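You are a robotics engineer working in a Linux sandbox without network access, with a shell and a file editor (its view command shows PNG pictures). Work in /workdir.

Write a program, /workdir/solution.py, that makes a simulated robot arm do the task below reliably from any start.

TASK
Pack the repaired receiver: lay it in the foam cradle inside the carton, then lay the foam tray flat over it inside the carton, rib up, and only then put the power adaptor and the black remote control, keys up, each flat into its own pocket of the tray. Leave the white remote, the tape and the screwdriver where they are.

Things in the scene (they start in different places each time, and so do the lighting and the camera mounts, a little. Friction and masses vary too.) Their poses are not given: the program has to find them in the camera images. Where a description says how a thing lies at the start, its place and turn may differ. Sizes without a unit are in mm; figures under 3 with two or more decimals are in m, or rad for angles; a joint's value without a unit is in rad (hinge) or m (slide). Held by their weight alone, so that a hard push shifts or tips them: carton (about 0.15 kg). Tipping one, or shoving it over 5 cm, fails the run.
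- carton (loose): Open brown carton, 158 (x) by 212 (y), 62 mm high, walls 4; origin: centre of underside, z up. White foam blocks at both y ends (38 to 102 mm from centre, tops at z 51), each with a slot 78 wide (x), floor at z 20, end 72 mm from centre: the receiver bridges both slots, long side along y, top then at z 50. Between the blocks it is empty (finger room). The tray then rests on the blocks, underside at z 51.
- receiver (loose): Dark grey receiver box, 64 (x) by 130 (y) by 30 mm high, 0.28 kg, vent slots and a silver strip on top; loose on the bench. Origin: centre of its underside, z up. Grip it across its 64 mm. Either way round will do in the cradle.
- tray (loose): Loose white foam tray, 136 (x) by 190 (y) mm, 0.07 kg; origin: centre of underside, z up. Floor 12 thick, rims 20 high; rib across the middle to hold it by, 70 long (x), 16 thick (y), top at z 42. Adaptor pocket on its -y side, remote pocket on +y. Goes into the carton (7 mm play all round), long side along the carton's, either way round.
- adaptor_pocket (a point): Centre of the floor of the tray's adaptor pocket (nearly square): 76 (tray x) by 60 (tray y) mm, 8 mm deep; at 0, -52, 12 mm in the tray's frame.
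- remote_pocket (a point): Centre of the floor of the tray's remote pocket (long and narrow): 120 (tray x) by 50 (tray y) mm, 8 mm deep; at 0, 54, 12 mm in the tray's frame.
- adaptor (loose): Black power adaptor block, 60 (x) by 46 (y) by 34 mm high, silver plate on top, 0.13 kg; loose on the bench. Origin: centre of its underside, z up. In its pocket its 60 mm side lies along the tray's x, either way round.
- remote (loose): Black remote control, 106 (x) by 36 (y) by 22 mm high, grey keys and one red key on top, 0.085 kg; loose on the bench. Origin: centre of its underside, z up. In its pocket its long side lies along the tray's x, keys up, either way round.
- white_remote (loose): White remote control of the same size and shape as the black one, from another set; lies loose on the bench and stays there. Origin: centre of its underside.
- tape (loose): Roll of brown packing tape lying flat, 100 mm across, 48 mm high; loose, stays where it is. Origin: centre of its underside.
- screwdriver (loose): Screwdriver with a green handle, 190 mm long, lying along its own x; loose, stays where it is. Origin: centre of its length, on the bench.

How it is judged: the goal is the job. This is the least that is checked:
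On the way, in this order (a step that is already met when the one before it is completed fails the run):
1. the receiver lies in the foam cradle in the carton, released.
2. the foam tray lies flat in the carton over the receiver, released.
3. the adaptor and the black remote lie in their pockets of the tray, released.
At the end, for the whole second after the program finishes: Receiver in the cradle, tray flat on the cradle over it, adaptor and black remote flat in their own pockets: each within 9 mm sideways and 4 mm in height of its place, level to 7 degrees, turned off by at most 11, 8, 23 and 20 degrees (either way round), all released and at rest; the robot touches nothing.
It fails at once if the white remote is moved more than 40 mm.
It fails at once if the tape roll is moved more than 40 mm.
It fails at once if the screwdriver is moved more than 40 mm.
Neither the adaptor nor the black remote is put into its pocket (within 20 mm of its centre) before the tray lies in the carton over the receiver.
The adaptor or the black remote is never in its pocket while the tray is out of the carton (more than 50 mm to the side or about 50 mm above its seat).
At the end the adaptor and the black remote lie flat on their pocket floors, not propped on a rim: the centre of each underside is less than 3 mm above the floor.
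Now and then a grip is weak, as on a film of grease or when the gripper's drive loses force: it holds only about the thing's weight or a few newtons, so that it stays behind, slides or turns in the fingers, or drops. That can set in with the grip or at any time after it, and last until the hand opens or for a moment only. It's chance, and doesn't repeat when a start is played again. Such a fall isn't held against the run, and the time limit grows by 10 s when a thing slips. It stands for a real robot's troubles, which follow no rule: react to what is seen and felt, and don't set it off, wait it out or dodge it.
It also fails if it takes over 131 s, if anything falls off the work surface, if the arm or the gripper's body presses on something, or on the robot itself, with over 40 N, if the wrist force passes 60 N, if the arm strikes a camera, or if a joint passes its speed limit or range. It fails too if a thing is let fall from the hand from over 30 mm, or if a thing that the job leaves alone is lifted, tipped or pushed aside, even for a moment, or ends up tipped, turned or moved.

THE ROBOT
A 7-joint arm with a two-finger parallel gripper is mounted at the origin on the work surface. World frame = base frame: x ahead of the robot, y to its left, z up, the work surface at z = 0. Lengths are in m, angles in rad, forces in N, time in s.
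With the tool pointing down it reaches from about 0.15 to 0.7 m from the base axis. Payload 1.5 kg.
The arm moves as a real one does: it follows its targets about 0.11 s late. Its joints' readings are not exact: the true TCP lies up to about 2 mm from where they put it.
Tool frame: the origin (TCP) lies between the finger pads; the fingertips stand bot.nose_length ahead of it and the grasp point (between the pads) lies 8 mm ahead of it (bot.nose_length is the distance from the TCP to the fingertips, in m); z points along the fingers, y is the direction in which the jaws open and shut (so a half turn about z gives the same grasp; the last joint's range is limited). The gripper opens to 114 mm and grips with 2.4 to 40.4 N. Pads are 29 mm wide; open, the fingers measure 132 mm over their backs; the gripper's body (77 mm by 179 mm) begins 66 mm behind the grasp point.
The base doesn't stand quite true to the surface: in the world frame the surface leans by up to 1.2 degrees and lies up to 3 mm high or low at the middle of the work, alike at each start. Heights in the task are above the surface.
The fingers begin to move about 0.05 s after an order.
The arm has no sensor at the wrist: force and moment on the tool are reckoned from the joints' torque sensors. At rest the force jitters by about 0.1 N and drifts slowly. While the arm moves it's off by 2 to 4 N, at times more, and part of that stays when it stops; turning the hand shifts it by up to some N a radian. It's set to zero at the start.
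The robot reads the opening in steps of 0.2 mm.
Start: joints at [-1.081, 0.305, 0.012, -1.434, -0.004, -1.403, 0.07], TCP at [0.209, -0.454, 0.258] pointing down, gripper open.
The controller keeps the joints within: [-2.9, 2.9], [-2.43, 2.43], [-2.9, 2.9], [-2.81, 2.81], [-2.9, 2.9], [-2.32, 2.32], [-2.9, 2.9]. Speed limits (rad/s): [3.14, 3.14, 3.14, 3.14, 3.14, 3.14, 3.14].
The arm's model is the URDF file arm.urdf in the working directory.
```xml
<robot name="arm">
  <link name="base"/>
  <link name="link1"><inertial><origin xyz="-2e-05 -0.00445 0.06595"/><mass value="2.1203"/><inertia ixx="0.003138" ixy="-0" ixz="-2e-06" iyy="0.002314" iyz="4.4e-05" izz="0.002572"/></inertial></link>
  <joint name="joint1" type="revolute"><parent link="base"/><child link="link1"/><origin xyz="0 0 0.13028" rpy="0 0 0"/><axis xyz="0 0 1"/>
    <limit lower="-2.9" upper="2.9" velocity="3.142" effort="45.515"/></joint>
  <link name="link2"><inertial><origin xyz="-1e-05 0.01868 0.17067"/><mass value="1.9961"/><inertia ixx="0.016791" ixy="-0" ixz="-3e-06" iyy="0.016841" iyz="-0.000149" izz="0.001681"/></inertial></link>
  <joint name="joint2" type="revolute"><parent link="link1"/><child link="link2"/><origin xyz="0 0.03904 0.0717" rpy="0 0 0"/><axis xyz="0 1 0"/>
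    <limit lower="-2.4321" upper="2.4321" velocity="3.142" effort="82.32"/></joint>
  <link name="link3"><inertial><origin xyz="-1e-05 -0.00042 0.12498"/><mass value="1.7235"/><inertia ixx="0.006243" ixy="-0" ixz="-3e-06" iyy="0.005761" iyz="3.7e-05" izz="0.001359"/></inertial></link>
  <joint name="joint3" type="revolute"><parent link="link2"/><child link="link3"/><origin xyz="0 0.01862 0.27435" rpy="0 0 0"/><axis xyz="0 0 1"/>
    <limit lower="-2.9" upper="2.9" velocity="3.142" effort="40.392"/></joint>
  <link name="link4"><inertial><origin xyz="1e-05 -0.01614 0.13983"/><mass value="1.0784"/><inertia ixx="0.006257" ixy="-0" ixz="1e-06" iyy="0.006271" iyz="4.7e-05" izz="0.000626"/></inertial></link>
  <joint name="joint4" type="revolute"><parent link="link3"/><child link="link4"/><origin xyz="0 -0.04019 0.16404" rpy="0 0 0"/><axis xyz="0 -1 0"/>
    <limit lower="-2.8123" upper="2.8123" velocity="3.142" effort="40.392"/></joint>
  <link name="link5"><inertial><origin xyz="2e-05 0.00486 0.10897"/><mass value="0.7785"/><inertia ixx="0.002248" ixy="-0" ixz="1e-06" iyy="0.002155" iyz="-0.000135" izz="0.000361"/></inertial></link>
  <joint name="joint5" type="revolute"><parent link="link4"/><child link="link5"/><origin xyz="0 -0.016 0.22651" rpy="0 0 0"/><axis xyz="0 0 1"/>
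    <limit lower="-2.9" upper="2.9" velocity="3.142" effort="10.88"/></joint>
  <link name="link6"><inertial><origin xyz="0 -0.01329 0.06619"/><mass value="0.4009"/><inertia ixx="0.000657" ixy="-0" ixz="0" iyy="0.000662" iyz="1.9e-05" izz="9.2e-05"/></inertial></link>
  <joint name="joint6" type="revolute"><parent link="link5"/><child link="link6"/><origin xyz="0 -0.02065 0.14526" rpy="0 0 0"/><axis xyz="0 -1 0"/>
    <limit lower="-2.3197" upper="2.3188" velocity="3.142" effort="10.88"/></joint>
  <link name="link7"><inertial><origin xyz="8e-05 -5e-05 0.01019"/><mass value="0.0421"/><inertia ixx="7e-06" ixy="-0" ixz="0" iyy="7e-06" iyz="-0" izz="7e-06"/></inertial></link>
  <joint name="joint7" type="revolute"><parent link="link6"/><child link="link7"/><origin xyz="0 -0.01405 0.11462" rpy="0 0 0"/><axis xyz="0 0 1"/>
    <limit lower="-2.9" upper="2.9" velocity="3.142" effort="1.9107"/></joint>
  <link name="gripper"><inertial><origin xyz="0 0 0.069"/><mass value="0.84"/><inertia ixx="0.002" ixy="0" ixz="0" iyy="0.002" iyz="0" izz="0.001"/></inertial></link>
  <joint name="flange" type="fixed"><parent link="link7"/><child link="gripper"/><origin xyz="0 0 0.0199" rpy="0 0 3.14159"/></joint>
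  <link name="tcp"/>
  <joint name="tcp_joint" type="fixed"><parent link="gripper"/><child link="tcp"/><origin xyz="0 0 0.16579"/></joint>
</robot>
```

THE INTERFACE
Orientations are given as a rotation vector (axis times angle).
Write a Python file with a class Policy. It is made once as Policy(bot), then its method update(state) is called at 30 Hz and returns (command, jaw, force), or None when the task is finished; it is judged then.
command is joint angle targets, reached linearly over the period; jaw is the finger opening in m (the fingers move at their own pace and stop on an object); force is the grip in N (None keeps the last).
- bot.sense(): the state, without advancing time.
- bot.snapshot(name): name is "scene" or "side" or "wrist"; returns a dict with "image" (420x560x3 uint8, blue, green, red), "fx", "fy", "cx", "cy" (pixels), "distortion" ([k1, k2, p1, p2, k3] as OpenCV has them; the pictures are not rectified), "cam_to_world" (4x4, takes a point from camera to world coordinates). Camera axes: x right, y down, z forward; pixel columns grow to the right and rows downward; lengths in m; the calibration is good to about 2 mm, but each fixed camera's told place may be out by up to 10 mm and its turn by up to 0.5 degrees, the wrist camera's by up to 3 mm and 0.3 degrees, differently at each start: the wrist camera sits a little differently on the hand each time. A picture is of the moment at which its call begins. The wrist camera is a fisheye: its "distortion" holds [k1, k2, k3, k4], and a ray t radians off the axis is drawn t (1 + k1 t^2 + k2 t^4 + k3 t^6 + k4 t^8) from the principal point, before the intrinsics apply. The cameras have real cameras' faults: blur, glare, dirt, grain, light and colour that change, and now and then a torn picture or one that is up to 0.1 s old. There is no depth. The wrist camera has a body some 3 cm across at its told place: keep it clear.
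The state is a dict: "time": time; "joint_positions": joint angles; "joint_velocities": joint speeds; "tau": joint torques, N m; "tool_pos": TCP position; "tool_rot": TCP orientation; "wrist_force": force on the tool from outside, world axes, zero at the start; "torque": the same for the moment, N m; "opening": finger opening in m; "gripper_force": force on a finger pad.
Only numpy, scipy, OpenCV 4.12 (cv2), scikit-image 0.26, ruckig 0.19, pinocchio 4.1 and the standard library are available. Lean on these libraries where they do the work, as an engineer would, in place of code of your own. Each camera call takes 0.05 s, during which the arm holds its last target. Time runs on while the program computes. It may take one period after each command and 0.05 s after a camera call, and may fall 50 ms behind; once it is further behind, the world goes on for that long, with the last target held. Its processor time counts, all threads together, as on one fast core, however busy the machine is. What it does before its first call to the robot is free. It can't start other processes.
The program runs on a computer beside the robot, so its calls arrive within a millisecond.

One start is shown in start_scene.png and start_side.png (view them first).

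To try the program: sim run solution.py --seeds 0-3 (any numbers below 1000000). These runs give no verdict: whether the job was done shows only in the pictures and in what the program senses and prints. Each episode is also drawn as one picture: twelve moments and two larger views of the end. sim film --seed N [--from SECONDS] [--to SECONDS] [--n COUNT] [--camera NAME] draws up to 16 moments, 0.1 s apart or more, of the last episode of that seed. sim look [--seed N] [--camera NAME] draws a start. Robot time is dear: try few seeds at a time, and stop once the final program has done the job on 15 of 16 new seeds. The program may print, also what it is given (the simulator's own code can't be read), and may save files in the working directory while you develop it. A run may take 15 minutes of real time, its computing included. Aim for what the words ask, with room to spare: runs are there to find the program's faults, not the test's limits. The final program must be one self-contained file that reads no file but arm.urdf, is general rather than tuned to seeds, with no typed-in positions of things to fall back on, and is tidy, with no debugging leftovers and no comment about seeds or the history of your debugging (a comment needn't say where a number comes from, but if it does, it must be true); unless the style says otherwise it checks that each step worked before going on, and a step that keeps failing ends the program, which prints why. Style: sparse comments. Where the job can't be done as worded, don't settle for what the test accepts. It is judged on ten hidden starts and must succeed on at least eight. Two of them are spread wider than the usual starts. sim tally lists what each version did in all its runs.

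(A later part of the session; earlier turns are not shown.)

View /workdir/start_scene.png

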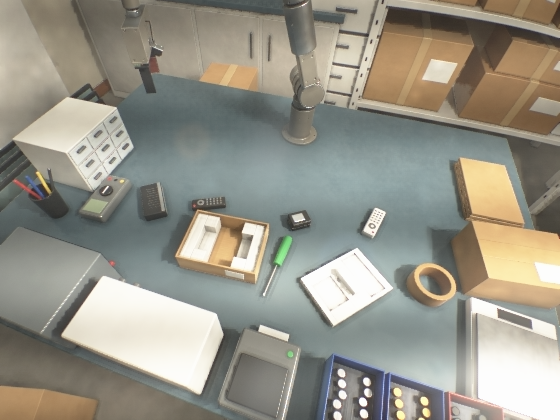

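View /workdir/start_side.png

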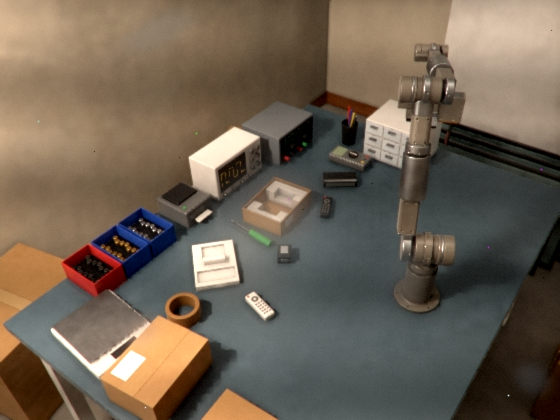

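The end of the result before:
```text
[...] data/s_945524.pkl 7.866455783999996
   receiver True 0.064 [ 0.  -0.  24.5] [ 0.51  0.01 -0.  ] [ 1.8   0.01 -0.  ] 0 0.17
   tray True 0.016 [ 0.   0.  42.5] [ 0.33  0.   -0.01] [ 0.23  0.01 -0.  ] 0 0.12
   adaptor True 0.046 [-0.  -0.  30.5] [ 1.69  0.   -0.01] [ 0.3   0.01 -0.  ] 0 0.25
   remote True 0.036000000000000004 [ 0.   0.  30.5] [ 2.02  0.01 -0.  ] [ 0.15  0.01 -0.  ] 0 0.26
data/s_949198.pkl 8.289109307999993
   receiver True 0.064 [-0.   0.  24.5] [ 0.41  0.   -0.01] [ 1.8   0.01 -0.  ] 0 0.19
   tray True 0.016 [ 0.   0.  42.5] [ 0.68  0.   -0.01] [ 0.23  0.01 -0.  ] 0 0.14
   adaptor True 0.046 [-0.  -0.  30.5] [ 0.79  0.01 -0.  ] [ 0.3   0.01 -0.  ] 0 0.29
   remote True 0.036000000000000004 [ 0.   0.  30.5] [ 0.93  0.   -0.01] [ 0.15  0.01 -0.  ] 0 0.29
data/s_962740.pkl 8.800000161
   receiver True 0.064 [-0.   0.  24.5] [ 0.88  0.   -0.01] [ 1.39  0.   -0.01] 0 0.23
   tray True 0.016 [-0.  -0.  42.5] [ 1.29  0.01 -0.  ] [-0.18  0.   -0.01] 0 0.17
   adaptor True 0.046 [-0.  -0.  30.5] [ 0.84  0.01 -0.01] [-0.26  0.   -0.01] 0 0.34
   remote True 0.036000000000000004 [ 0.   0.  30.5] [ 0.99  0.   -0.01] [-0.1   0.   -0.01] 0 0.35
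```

```bash
cd /workdir; time sim run dev/run.py --seeds 0-3 | grep -v drawn
```

```text
seed 0: stopped at 131.01 s: out of time (131.01 s, 7.12 s of it while the program computed)
  peaks (forces smoothed over 0.04 s; joint_speed as a share of its limit): {'wrist_N': 6.76, 'joint_speed': 0.68}
  printed:
     14.9 s        recheck receiver [-0.1  1.6 -0.1] [-0.  0. -0.] q=0.69 f=0
     17.2 s        steady receiver [-0.6  0.4 -0.3] [-0.   0.  -0.1] q=0.61 f=30
     17.2 s        loose receiver [-3.   0.2 -3.3] [-0.  -4.8  0. ] q=0.71 f=30
     19.6 s        steady receiver [-1.2 -0.2 -0.2] [-0.   0.2  0.1] q=0.53 f=30
     19.6 s        loose receiver [-2.9 -0.  -3.5] [-0.  -9.  -0.3] q=0.67 f=30
     19.6 s  the receiver has shifted in the fingers
     19.6 s        recheck carton [ 1.5 -1.4  0.3] [ 0.  0. -0.] q=0.44 f=30
     21.3 s        early receiver [  2.5  -0.1 -10.4] [-0.   0.   0.2] q=0.00 f=30
     21.3 s  the receiver touched down 11 mm early
     22.5 s        steady receiver [ 0.6 -0.2 -0.1] [-0.   0.  -0.4] q=0.62 f=30
     22.5 s        loose receiver [ 0.6 -0.2  0.3] [-0.   0.9 -0.3] q=0.68 f=30
     22.5 s        recheck carton [ 0.  -4.2  0.4] [ 0.   0.  -0.1] q=0.45 f=30
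     23.9 s        early receiver [ 2.5 -0.4 -9.4] [-0. -0.  0.] q=0.00 f=30
     24.8 s  the receiver did not go down all the way
     29.2 s        recheck carton [-0.6  4.8 -1.3] [0.1 0.1 0.1] q=0.45 f=0
     29.2 s        search receiver [ 0.6  2.6 24.8] [ -0.6 172.    4.2] q=0.87 f=0
     32.5 s        recheck receiver [-0.2 -2.1 -0.3] [ 0.1 -0.   0.5] q=0.85 f=0
     35.0 s        steady receiver [ 0.  -1.4 -1.1] [-0.   0.5  0. ] q=0.81 f=29
     35.0 s        loose receiver [ 0.1 -1.5 -2. ] [-0.  2.  0.] q=0.85 f=29
     37.7 s        steady receiver [ 0.4 -0.8  0.2] [-0.  -0.1  0.4] q=0.64 f=29
     37.7 s        loose receiver [-0.6  0.7  8.8] [-0.   0.1  0.8] q=0.68 f=29
     40.1 s        early receiver [ 0.8 -0.7 -1.9] [ 0.1  0.  -0.1] q=0.00 f=29
     42.5 s        recheck receiver [-1.   1.3 -0.1] [ 0.   0.  -0.4] q=0.84 f=0
     45.0 s        recheck receiver [-1.3  0.3 -0.3] [ 0.  -0.  -0.6] q=0.93 f=0
     47.2 s        steady receiver [-0.2 -0.3 -0.3] [-0.   0.1  0.1] q=0.44 f=30
     47.2 s        loose receiver [ 0.3 -0.3  0.2] [-0.   0.9  0.1] q=0.45 f=30
     50.5 s        steady receiver [-0.2 -0.4 -0.4] [-0.   0.1 -0. ] q=0.45 f=30
     50.5 s        loose receiver [ 4.2 -0.2 14. ] [-0.  11.4 -0.1] q=0.79 f=30
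     50.5 s  the receiver has shifted in the fingers
     53.5 s        early receiver [-0.7  0.1  1.8] [ 0.  0. -0.] q=0.00 f=30
     56.2 s        recheck receiver [-0.   0.1  5.6] [0.  0.8 0. ] q=0.24 f=0
     60.4 s        recheck carton [-0.2  2.  -0.7] [ 0.1  0.1 -0. ] q=0.62 f=0
     60.4 s        search receiver [-206.7 -321.5   43.2] [-87.3  -9.2  11.8] q=0.73 f=0
     63.5 s        recheck receiver [-0.3  0.3 -5.7] [0.  0.4 0. ] q=0.61 f=0
     66.0 s        steady receiver [1.3 0.2 1.1] [-0.  -0.  -0.1] q=0.59 f=30
     66.0 s        loose receiver [-2.6  0.1  0. ] [-0.  -3.   0.2] q=0.78 f=30
     67.3 s  the receiver slipped as it was lifted
     69.7 s        recheck receiver [-0.6 -0.   2. ] [ 0.  -0.7 -0. ] q=0.56 f=0
     71.8 s        recheck receiver [-0.2 -0.2 -2.3] [0.  0.8 0. ] q=0.62 f=0
     74.3 s        steady receiver [-2.9  0.1 -0.2] [-0.  -0.4  0.2] q=0.75 f=30
     74.3 s        loose receiver [-2.4  0.1 -0.6] [-0.  -2.4  0.3] q=0.79 f=30
     77.4 s        steady receiver [-0.1 -0.3  0.2] [ 0.  -0.  -0.1] q=0.18 f=30
     77.4 s        loose receiver [-0.2  1.3 10.8] [ -0.1 -11.5   0.6] q=0.41 f=30
     77.4 s        recheck carton [ 1.7 -2.5  0.5] [ 0.  -0.  -0.4] q=0.41 f=30
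     80.8 s        early receiver [-0.1  0.4  0.9] [-0.1  0.1 -0.2] q=0.00 f=30
     83.6 s        recheck carton [-1.5  0.1  0.8] [0.  0.  0.4] q=0.47 f=0
     83.6 s        recheck receiver [0.5 0.8 0. ] [-0.  -0.   0.7] q=0.70 f=0
     83.6 s        RESULT receiver [ 0.9 -1.  -0.8] [-0.  -0.   0.3] q=0.00 f=0
     83.6 s  the receiver is in place
     85.8 s        recheck tray [-1.8  1.1  0.3] [-0.  -0.  -0.3] q=0.53 f=0
     88.4 s        steady tray [ 0.9 -0.7 -0.4] [ 0.1 -0.8 -0.3] q=0.62 f=30
     88.4 s        loose tray [ 2.2 -0.8 -1.9] [ 0.1 -3.  -0.2] q=0.67 f=30
     91.5 s        steady tray [ 0.6 -0.2  0.5] [ 0.1 -0.6 -0.2] q=0.57 f=30
     91.5 s        loose tray [ 3.  -0.2 -1.7] [ 0.1 -4.1 -0.4] q=0.61 f=30
     92.9 s        early tray [ 0.2 -0.  -1.2] [0.  0.1 0.1] q=0.00 f=30
     94.6 s        recheck carton [0.2 0.6 0.3] [-0.   0.1  0. ] q=0.85 f=0
     94.6 s        recheck tray [-0.4 -0.6  0.8] [-0.  -0.   0.4] q=0.53 f=0
     94.6 s        RESULT tray [ 0.1 -0.   0.5] [ 0.  -0.   0.4] q=0.00 f=0
     94.6 s  the tray is in place
     97.1 s        recheck adaptor [ 1.8 -0.5 -0.1] [0.  0.  0.6] q=0.43 f=0
     97.1 s  the adaptor is not where it was
    101.7 s        recheck carton [-1.4  0.7  0.1] [-0.1 -0.1 -0. ] q=0.74 f=0
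    101.7 s        search adaptor [312.   38.  -64.1] [ 8.4  2.6 -3.8] q=0.89 f=0
    104.5 s        recheck adaptor [ 1.5 -0.8 -0.4] [-0.   0.  -0.2] q=0.79 f=0
    106.7 s        steady adaptor [-1.4 -1.2 -0.3] [-0.   0.2 -0.5] q=0.69 f=29
    106.7 s        loose adaptor [-2.5 -1.4  2.4] [-0.   9.3  0.1] q=0.74 f=29
    109.5 s        steady adaptor [0.7 0.2 0.2] [-0.1  0.1  0.2] q=0.51 f=29
    109.5 s        loose adaptor [ 0.3 -0.  10.6] [ 0.  -5.9 -0.1] q=0.67 f=29
    109.5 s  the adaptor has shifted in the fingers
    109.5 s        recheck tray [2.2 0.7 0.1] [-0.   0.  -0.1] q=0.44 f=29
    111.9 s        early adaptor [-0.4 -0.3  2. ] [ 0. -0.  0.] q=0.00 f=29
    114.0 s        recheck tray [ 2.7 -0.1  0.2] [ 0.  0. -0.] q=0.45 f=0
    114.0 s        recheck adaptor [-1.6 -3.7 -0. ] [0.  0.  1.2] q=0.56 f=0
    114.0 s        RESULT adaptor [-1.1  3.8 -0.2] [-0.  -0.   1.3] q=0.00 f=0
    114.0 s  the adaptor is in place
    116.7 s        recheck remote [-1.1 -0.  -0.3] [-0.  0.  0.] q=0.69 f=0
    119.0 s        steady remote [-0.6  0.3  0.3] [-0.  -0.3  0. ] q=0.69 f=30
    119.0 s        loose remote [-0.8  0.2  1.8] [-0.  -2.6 -0.1] q=0.73 f=30
    121.9 s        steady remote [-0.5 -0.5  0.5] [ 0.  -0.2 -0.4] q=0.69 f=30
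    121.9 s        loose remote [ 2.4 -0.4 -1.3] [  0.  -23.8  -0.3] q=0.82 f=30
    121.9 s  the remote has shifted in the fingers
    121.9 s        recheck tray [-6.7  0.8 -0.3] [-0.  -0.   0.3] q=0.53 f=30
    123.6 s        early remote [  8.1  -1.2 -16.8] [ 0.1  0.2 -0.1] q=0.00 f=30
    123.6 s  the remote touched down 19 mm early
    124.6 s        steady remote [ 0.2  0.  -0.2] [-0.   0.  -0.1] q=0.78 f=30
    124.6 s        loose remote [ 0.1  0.  -0.3] [-0.   0.7 -0.1] q=0.78 f=30
    124.6 s        recheck tray [0.6 0.9 0.1] [ 0.   0.  -0.4] q=0.43 f=30
    125.5 s        early remote [  7.6  -1.3 -16.2] [ 0.1  0.1 -0.2] q=0.00 f=30
    126.4 s  the remote did not go down all the way
seed 1: ran (66.91 s, 2.61 s of it while the program computed)
  peaks (forces smoothed over 0.04 s; joint_speed as a share of its limit): {'wrist_N': 3.61, 'joint_speed': 0.66}
  printed:
     14.9 s        recheck receiver [-1.3 -0.3 -0.6] [-0.  -0.  -0.1] q=0.87 f=0
     17.2 s        steady receiver [-0.3 -0.3  0.8] [ 0.  -0.6  0. ] q=0.87 f=30
     17.2 s        loose receiver [-0.3 -0.4  1.1] [-0.  -1.7  0.1] q=0.90 f=30
     19.4 s        steady receiver [-0.3 -0.8  1. ] [ 0.  -0.4 -0.1] q=0.83 f=30
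     19.4 s        loose receiver [-1.6 -1.  -1.7] [-0.  -7.4 -0.2] q=0.90 f=30
     19.4 s        recheck carton [1.1 0.3 0.2] [-0.   0.   0.1] q=0.80 f=30
     21.6 s        early receiver [-0.2 -0.1 -0.3] [ 0. -0.  0.] q=0.00 f=30
     23.7 s        recheck carton [-0.6 -0.2  0.3] [0.  0.  0.1] q=0.79 f=0
     23.7 s        recheck receiver [ 0.2  0.3 -0.3] [ 0. -0.  0.] q=0.87 f=0
     23.7 s        RESULT receiver [ 0.4 -0.1 -0.6] [-0. -0. -0.] q=0.00 f=0
     23.7 s  the receiver is in place
     26.4 s        recheck tray [-0.2  0.4 -0.8] [ 0.  -0.1 -0. ] q=0.81 f=0
     28.7 s        steady tray [ 0.7 -0.6 -0.9] [-0.1 -0.9 -0.3] q=0.78 f=30
     28.7 s        loose tray [ 2.1 -0.6 -2.5] [-0.2 -3.5 -0.3] q=0.83 f=30
     30.3 s  the tray slipped as it was lifted
     31.6 s        recheck tray [-0.6 -0.8  0.2] [ 0.  -0.   0.6] q=0.82 f=0
     32.8 s        recheck tray [ 0.2  0.2 -0.3] [ 0.  -0.1 -0. ] q=0.81 f=0
     35.1 s        steady tray [ 0.7 -0.6 -1.2] [-0.1 -0.8 -0.6] q=0.77 f=27
     35.1 s        loose tray [ 2.  -0.7 -2.9] [-0.2 -3.5 -0.6] q=0.82 f=27
     38.3 s        steady tray [-0.  -0.1  0.1] [-0.2  0.3 -0.6] q=0.77 f=27
     38.3 s        loose tray [-0.4 -0.1  0.6] [-0.1  1.  -0.6] q=0.78 f=27
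     39.9 s        early tray [-0.   0.   0.7] [-0.  0.  0.] q=0.00 f=27
     41.6 s        recheck carton [-0.3  0.4  0.5] [ 0.  -0.1 -0.1] q=0.89 f=0
     41.6 s        recheck tray [-0.7 -0.7  0.1] [ 0.  -0.   0.7] q=0.78 f=0
     41.6 s        RESULT tray [-0.3 -1.1 -0.4] [0.  0.1 0.8] q=0.00 f=0
     41.6 s  the tray is in place
     44.1 s        recheck adaptor [ 0.2 -0.1 -0.2] [-0. -0. -0.] q=0.74 f=0
     46.3 s        steady adaptor [ 1.1 -0.7  0.8] [ 0.  -0.2 -0.4] q=0.58 f=30
     46.3 s        loose adaptor [-0.  -0.9  1.6] [ 0.  -6.4 -0.4] q=0.63 f=30
     49.1 s        steady adaptor [-1.4 -0.9 -0.4] [ 0.  -0.1 -0.3] q=0.54 f=30
     49.1 s        loose adaptor [ 0.9 -0.5 10.2] [ 0.  -3.6 -0.2] q=0.82 f=30
     49.1 s  the adaptor has shifted in the fingers
     49.1 s        recheck tray [-0.2 -0.3  0.1] [-0.  -0.  -0.4] q=0.78 f=30
     51.2 s        early adaptor [-0.1 -0.   2. ] [ 0. -0. -0.] q=0.00 f=30
     53.2 s        recheck tray [-0.1  0.1 -0.2] [-0.  -0.   0.2] q=0.82 f=0
     53.2 s        recheck adaptor [-2.5 -0.9 -0.1] [-0.  -0.   0.8] q=0.78 f=0
     53.2 s        RESULT adaptor [-2.6 -1.   0. ] [-0.  -0.   0.6] q=0.00 f=0
     53.2 s  the adaptor is in place
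     55.4 s        recheck remote [-0.1 -0.4 -0.5] [-0.   0.  -0.2] q=0.78 f=0
     57.7 s        steady remote [ 0.5 -0.4  0.2] [-0.  -0.  -0.3] q=0.69 f=30
     57.7 s        loose remote [ 0.8 -0.5  0.7] [  0.  -11.2  -0.5] q=0.78 f=30
     60.4 s        steady remote [ 0.2 -0.5  0.6] [-0.  -0.1 -0.3] q=0.81 f=30
     60.4 s        loose remote [-0.6 -0.6  3.2] [-0.   0.6 -0.2] q=0.82 f=30
     60.4 s        recheck tray [0.5 0.1 0.1] [ 0. -0. -0.] q=0.81 f=30
     62.4 s        early remote [ 0.2 -0.2 -0.2] [-0.  0. -0.] q=0.00 f=30
     64.5 s        recheck tray [-0.1  0.1  0.2] [0.1 0.  0. ] q=0.86 f=0
     64.5 s        recheck remote [ 1.1  1.3 -0.5] [ 0.  -0.   0.2] q=0.87 f=0
     64.5 s        RESULT remote [-1.  -1.4 -0.7] [-0.1 -0.   0.2] q=0.00 f=0
     64.5 s  the remote is in place
     65.6 s        recheck tray [-0.1 -0.2  0.1] [ 0. -0.  0.] q=0.84 f=0
     65.6 s        recheck adaptor [-0.3 -0.1  0. ] [-0.  -0.   0.3] q=0.81 f=0
     65.6 s  done
    KEY 931658
seed 2: ran (63.32 s, 2.5 s of it while the program computed)
  peaks (forces smoothed over 0.04 s; joint_speed as a share of its limit): {'wrist_N': 4.11, 'joint_speed': 0.66}
  printed:
     14.5 s        recheck receiver [-0.2 -0.4 -0.5] [ 0.   0.  -0.2] q=0.86 f=0
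     16.8 s        steady receiver [-0.1 -0.6  0.7] [-0.  -0.5 -0.3] q=0.86 f=30
     16.8 s        loose receiver [-0.1 -0.6  0.8] [ 0.  -1.5 -0.2] q=0.88 f=30
     19.7 s        steady receiver [-0.8 -1.   0.7] [-0.  -0.4 -0.2] q=0.87 f=30
     19.7 s        loose receiver [-3.2 -0.9  7.8] [ 0.   7.6 -0.3] q=0.89 f=30
     19.7 s        recheck carton [ 0.3 -1.5  0. ] [ 0. -0.  0.] q=0.89 f=30
     21.9 s        early receiver [0.  0.1 0.7] [-0.   0.  -0.1] q=0.00 f=30
     24.1 s        recheck carton [-0.3  0.2  0.1] [-0.   0.   0.1] q=0.84 f=0
     24.1 s        recheck receiver [ 1.6 -1.  -0.5] [-0.  -0.   0.6] q=0.81 f=0
     24.1 s        RESULT receiver [-1.3  0.8 -0.6] [ 0.  -0.   0.5] q=0.00 f=0
     24.1 s  the receiver is in place
     26.7 s        recheck tray [-0.9 -0.5 -0.1] [-0.   0.  -0.1] q=0.79 f=0
     29.0 s        steady tray [ 0.6 -0.8 -1.3] [-0.1 -0.8 -0.4] q=0.82 f=30
     29.0 s        loose tray [ 1.6 -0.8 -2.8] [-0.1 -2.6 -0.4] q=0.85 f=30
     32.4 s        steady tray [ 0.  -0.8 -0.5] [-0.1 -1.1 -0.4] q=0.82 f=30
     32.4 s        loose tray [ 0.9 -0.8 -1.7] [-0.1 -2.9 -0.5] q=0.86 f=30
     34.0 s        early tray [-0.1 -0.2  0.3] [ 0.  0. -0.] q=0.00 f=30
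     35.8 s        recheck carton [ 0.   0.6 -0.1] [-0. -0.  0.] q=0.83 f=0
     35.8 s        recheck tray [-0.4  1.  -0.3] [-0.   0.   0.5] q=0.83 f=0
     35.8 s        RESULT tray [-0.5  0.4 -0.1] [-0.   0.   0.4] q=0.00 f=0
     35.8 s  the tray is in place
     39.0 s        recheck adaptor [ 0.7  0.2 -0.1] [ 0.  -0.   0.1] q=0.67 f=0
     41.3 s        steady adaptor [-0.2 -0.9  0.3] [-0.  -0.2 -0.2] q=0.52 f=30
     41.3 s        loose adaptor [ 0.6  0.1 10.8] [ -0.  -11.9  -0. ] q=0.59 f=30
     45.2 s        steady adaptor [ 0.1 -0.2  0.3] [ 0.   0.2 -0.3] q=0.49 f=30
     45.2 s        loose adaptor [-1.1  0.4  9.8] [ 0.  -3.3 -0. ] q=0.71 f=30
     45.2 s  the adaptor has shifted in the fingers
     45.2 s        recheck tray [ 0.1 -0.2 -0.3] [-0.  0. -0.] q=0.79 f=30
     47.4 s        early adaptor [-0.   0.3  2. ] [-0.  0.  0.] q=0.00 f=30
     49.3 s        recheck tray [-0.5  0.6 -0.2] [-0.  0.  0.] q=0.80 f=0
     49.3 s        recheck adaptor [-3.1 -1.4  0.1] [-0.  -0.   0.7] q=0.52 f=0
     49.3 s        RESULT adaptor [3.6 0.8 0.2] [ 0.  -0.   0.7] q=0.00 f=0
     49.3 s  the adaptor is in place
     51.5 s        recheck remote [-1.2 -0.5 -0.4] [-0.   0.  -0.1] q=0.74 f=0
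     53.7 s        steady remote [-0.4 -0.7  0.4] [-0.  -0.3 -0.3] q=0.72 f=30
     53.7 s        loose remote [-0.4 -0.7  1. ] [-0.  -3.  -0.4] q=0.76 f=30
     56.6 s        steady remote [-0.5 -1.1  0.1] [-0.  -0.1 -0.2] q=0.79 f=30
     56.6 s        loose remote [-0.9 -1.1  1.3] [-0.  -0.1 -0.2] q=0.79 f=30
     56.6 s        recheck tray [ 0.4 -0.1  0.3] [0. 0. 0.] q=0.84 f=30
     58.7 s        early remote [0.1 0.1 0.2] [0. 0. 0.] q=0.00 f=30
     60.9 s        recheck tray [0.8 0.5 0.2] [-0.  -0.  -0.1] q=0.86 f=0
     60.9 s        recheck remote [ 0.5  1.6 -0.5] [-0.  -0.   0.3] q=0.85 f=0
     60.9 s        RESULT remote [-0.4  1.1 -0.7] [0.  0.  0.4] q=0.00 f=0
     60.9 s  the remote is in place
     62.0 s        recheck tray [-0.8 -0.9 -0. ] [-0.   0.  -0.1] q=0.85 f=0
     62.0 s        recheck adaptor [-0.8 -0.5  0.1] [-0.  -0.   1.7] q=0.67 f=0
     62.0 s  done
    KEY 945008
seed 3: ran (61.49 s, 2.54 s of it while the program computed)
  peaks (forces smoothed over 0.04 s; joint_speed as a share of its limit): {'wrist_N': 3.7, 'joint_speed': 0.66}
  printed:
     14.6 s        recheck receiver [-0.5 -1.6 -0.7] [ 0.   0.  -0.2] q=0.89 f=0
     16.8 s        steady receiver [ 0.5 -0.3  0.5] [ 0.  -0.5 -0.1] q=0.82 f=30
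     16.8 s        loose receiver [-1.2  0.7  3.5] [-0.  -6.4  0.2] q=0.92 f=30
     19.3 s        steady receiver [-1.2 -0.8  0.5] [-0.  -0.4 -0.1] q=0.86 f=30
     19.3 s        loose receiver [-1.3 -0.7  1.3] [-0.  -1.  -0.1] q=0.88 f=30
     19.3 s        recheck carton [1.  0.1 0.7] [-0.  0.  0.] q=0.84 f=30
     21.4 s        early receiver [-0.  -0.   0.5] [ 0. -0. -0.] q=0.00 f=30
     23.5 s        recheck carton [-0.1 -0.8  0.3] [-0. -0.  0.] q=0.84 f=0
     23.5 s        recheck receiver [ 0.7 -0.6 -0.4] [ 0.  -0.   0.2] q=0.86 f=0
     23.5 s        RESULT receiver [ 0.8  0.2 -0.7] [0.  0.  0.1] q=0.00 f=0
     23.5 s  the receiver is in place
     26.0 s        recheck tray [ 0.3 -0.6  0.1] [-0.   0.  -0.2] q=0.89 f=0
     28.3 s        steady tray [ 0.9 -0.1 -1.1] [-0.1 -0.3 -0.3] q=0.82 f=30
     28.3 s        loose tray [ 1.5 -0.1 -1.8] [-0.1 -1.2 -0.3] q=0.83 f=30
     31.2 s        steady tray [ 0.1  0.2 -0.3] [-0.2 -0.5 -0.4] q=0.83 f=30
     31.2 s        loose tray [ 0.9  0.3 -1.4] [-0.2 -1.9 -0.4] q=0.86 f=30
     32.8 s        early tray [ 0.1 -0.2  0.2] [ 0.   0.  -0.1] q=0.00 f=30
     34.5 s        recheck carton [-1.2  1.1 -0. ] [0. 0. 0.] q=0.84 f=0
     34.5 s        recheck tray [ 0.   0.9 -0. ] [-0.  -0.   0.5] q=0.82 f=0
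     34.5 s        RESULT tray [ 1.1 -2.   0. ] [ 0.  -0.   0.5] q=0.00 f=0
     34.5 s  the tray is in place
     37.3 s        recheck adaptor [ 1.5 -1.4 -0.1] [ 0.  0. -0.] q=0.80 f=0
     39.8 s        steady adaptor [-0.4 -0.4  0.4] [ 0.1 -0.1 -0.2] q=0.61 f=30
     39.8 s        loose adaptor [-1.9 -0.3  1.8] [ 0.1  3.2 -0.3] q=0.68 f=30
     43.4 s        steady adaptor [ 0.1 -0.4 -0.2] [ 0.   0.3 -0.3] q=0.72 f=30
     43.4 s        loose adaptor [ 0.7 -0.   3.6] [ 0.  -3.4 -0.2] q=0.82 f=30
     43.4 s        recheck tray [-0.2 -0.9 -0.2] [-0.   0.   0.1] q=0.81 f=30
     45.3 s        early adaptor [ 0.1 -0.  -0.4] [-0.  0. -0.] q=0.00 f=30
     47.5 s        recheck tray [1.  0.6 0.2] [-0.  -0.  -0.1] q=0.82 f=0
     47.5 s        recheck adaptor [-1.9 -0.5 -0. ] [ 0.  -0.   0.2] q=0.69 f=0
     47.5 s        RESULT adaptor [ 0.9 -0.1 -0.2] [0.  0.  0.3] q=0.00 f=0
     47.5 s  the adaptor is in place
     49.8 s        recheck remote [-1.  -0.1 -0.4] [ 0.  -0.  -0.2] q=0.82 f=0
     52.1 s        steady remote [ 0.  -0.5  0.7] [ 0.  -0.2 -0.2] q=0.77 f=30
     52.1 s        loose remote [-1.9 -0.7  6.5] [ 0.  -1.8 -0.2] q=0.87 f=30
     54.9 s        steady remote [ 0.1 -0.4  1. ] [ 0.  -0.2 -0.2] q=0.88 f=30
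     54.9 s        loose remote [-0.7 -0.4  3.7] [ 0.  -0.5 -0.2] q=0.91 f=30
     54.9 s        recheck tray [-0.7  0.1  0.2] [-0.   0.  -0.1] q=0.88 f=30
     57.0 s        early remote [-0.  -0.2  1. ] [-0.  0. -0.] q=0.00 f=30
     59.0 s        recheck tray [-0.   0.2  0.1] [-0.  0.  0.] q=0.84 f=0
     59.0 s        recheck remote [-1.1 -1.1 -0.1] [-0.  -0.   0.2] q=0.89 f=0
     59.0 s        RESULT remote [ 1.1  0.8 -0.1] [ 0.  -0.   0.2] q=0.00 f=0
     59.0 s  the remote is in place
     60.2 s        recheck tray [-0.1 -0.2 -0.1] [ 0. -0.  0.] q=0.88 f=0
     60.2 s        recheck adaptor [-0.2 -0.2 -0. ] [-0.  -0.   0.5] q=0.77 f=0
     60.2 s  done
    KEY 945524
4 run

real	6m20.377s
user	0m0.065s
sys	0m0.032s
```

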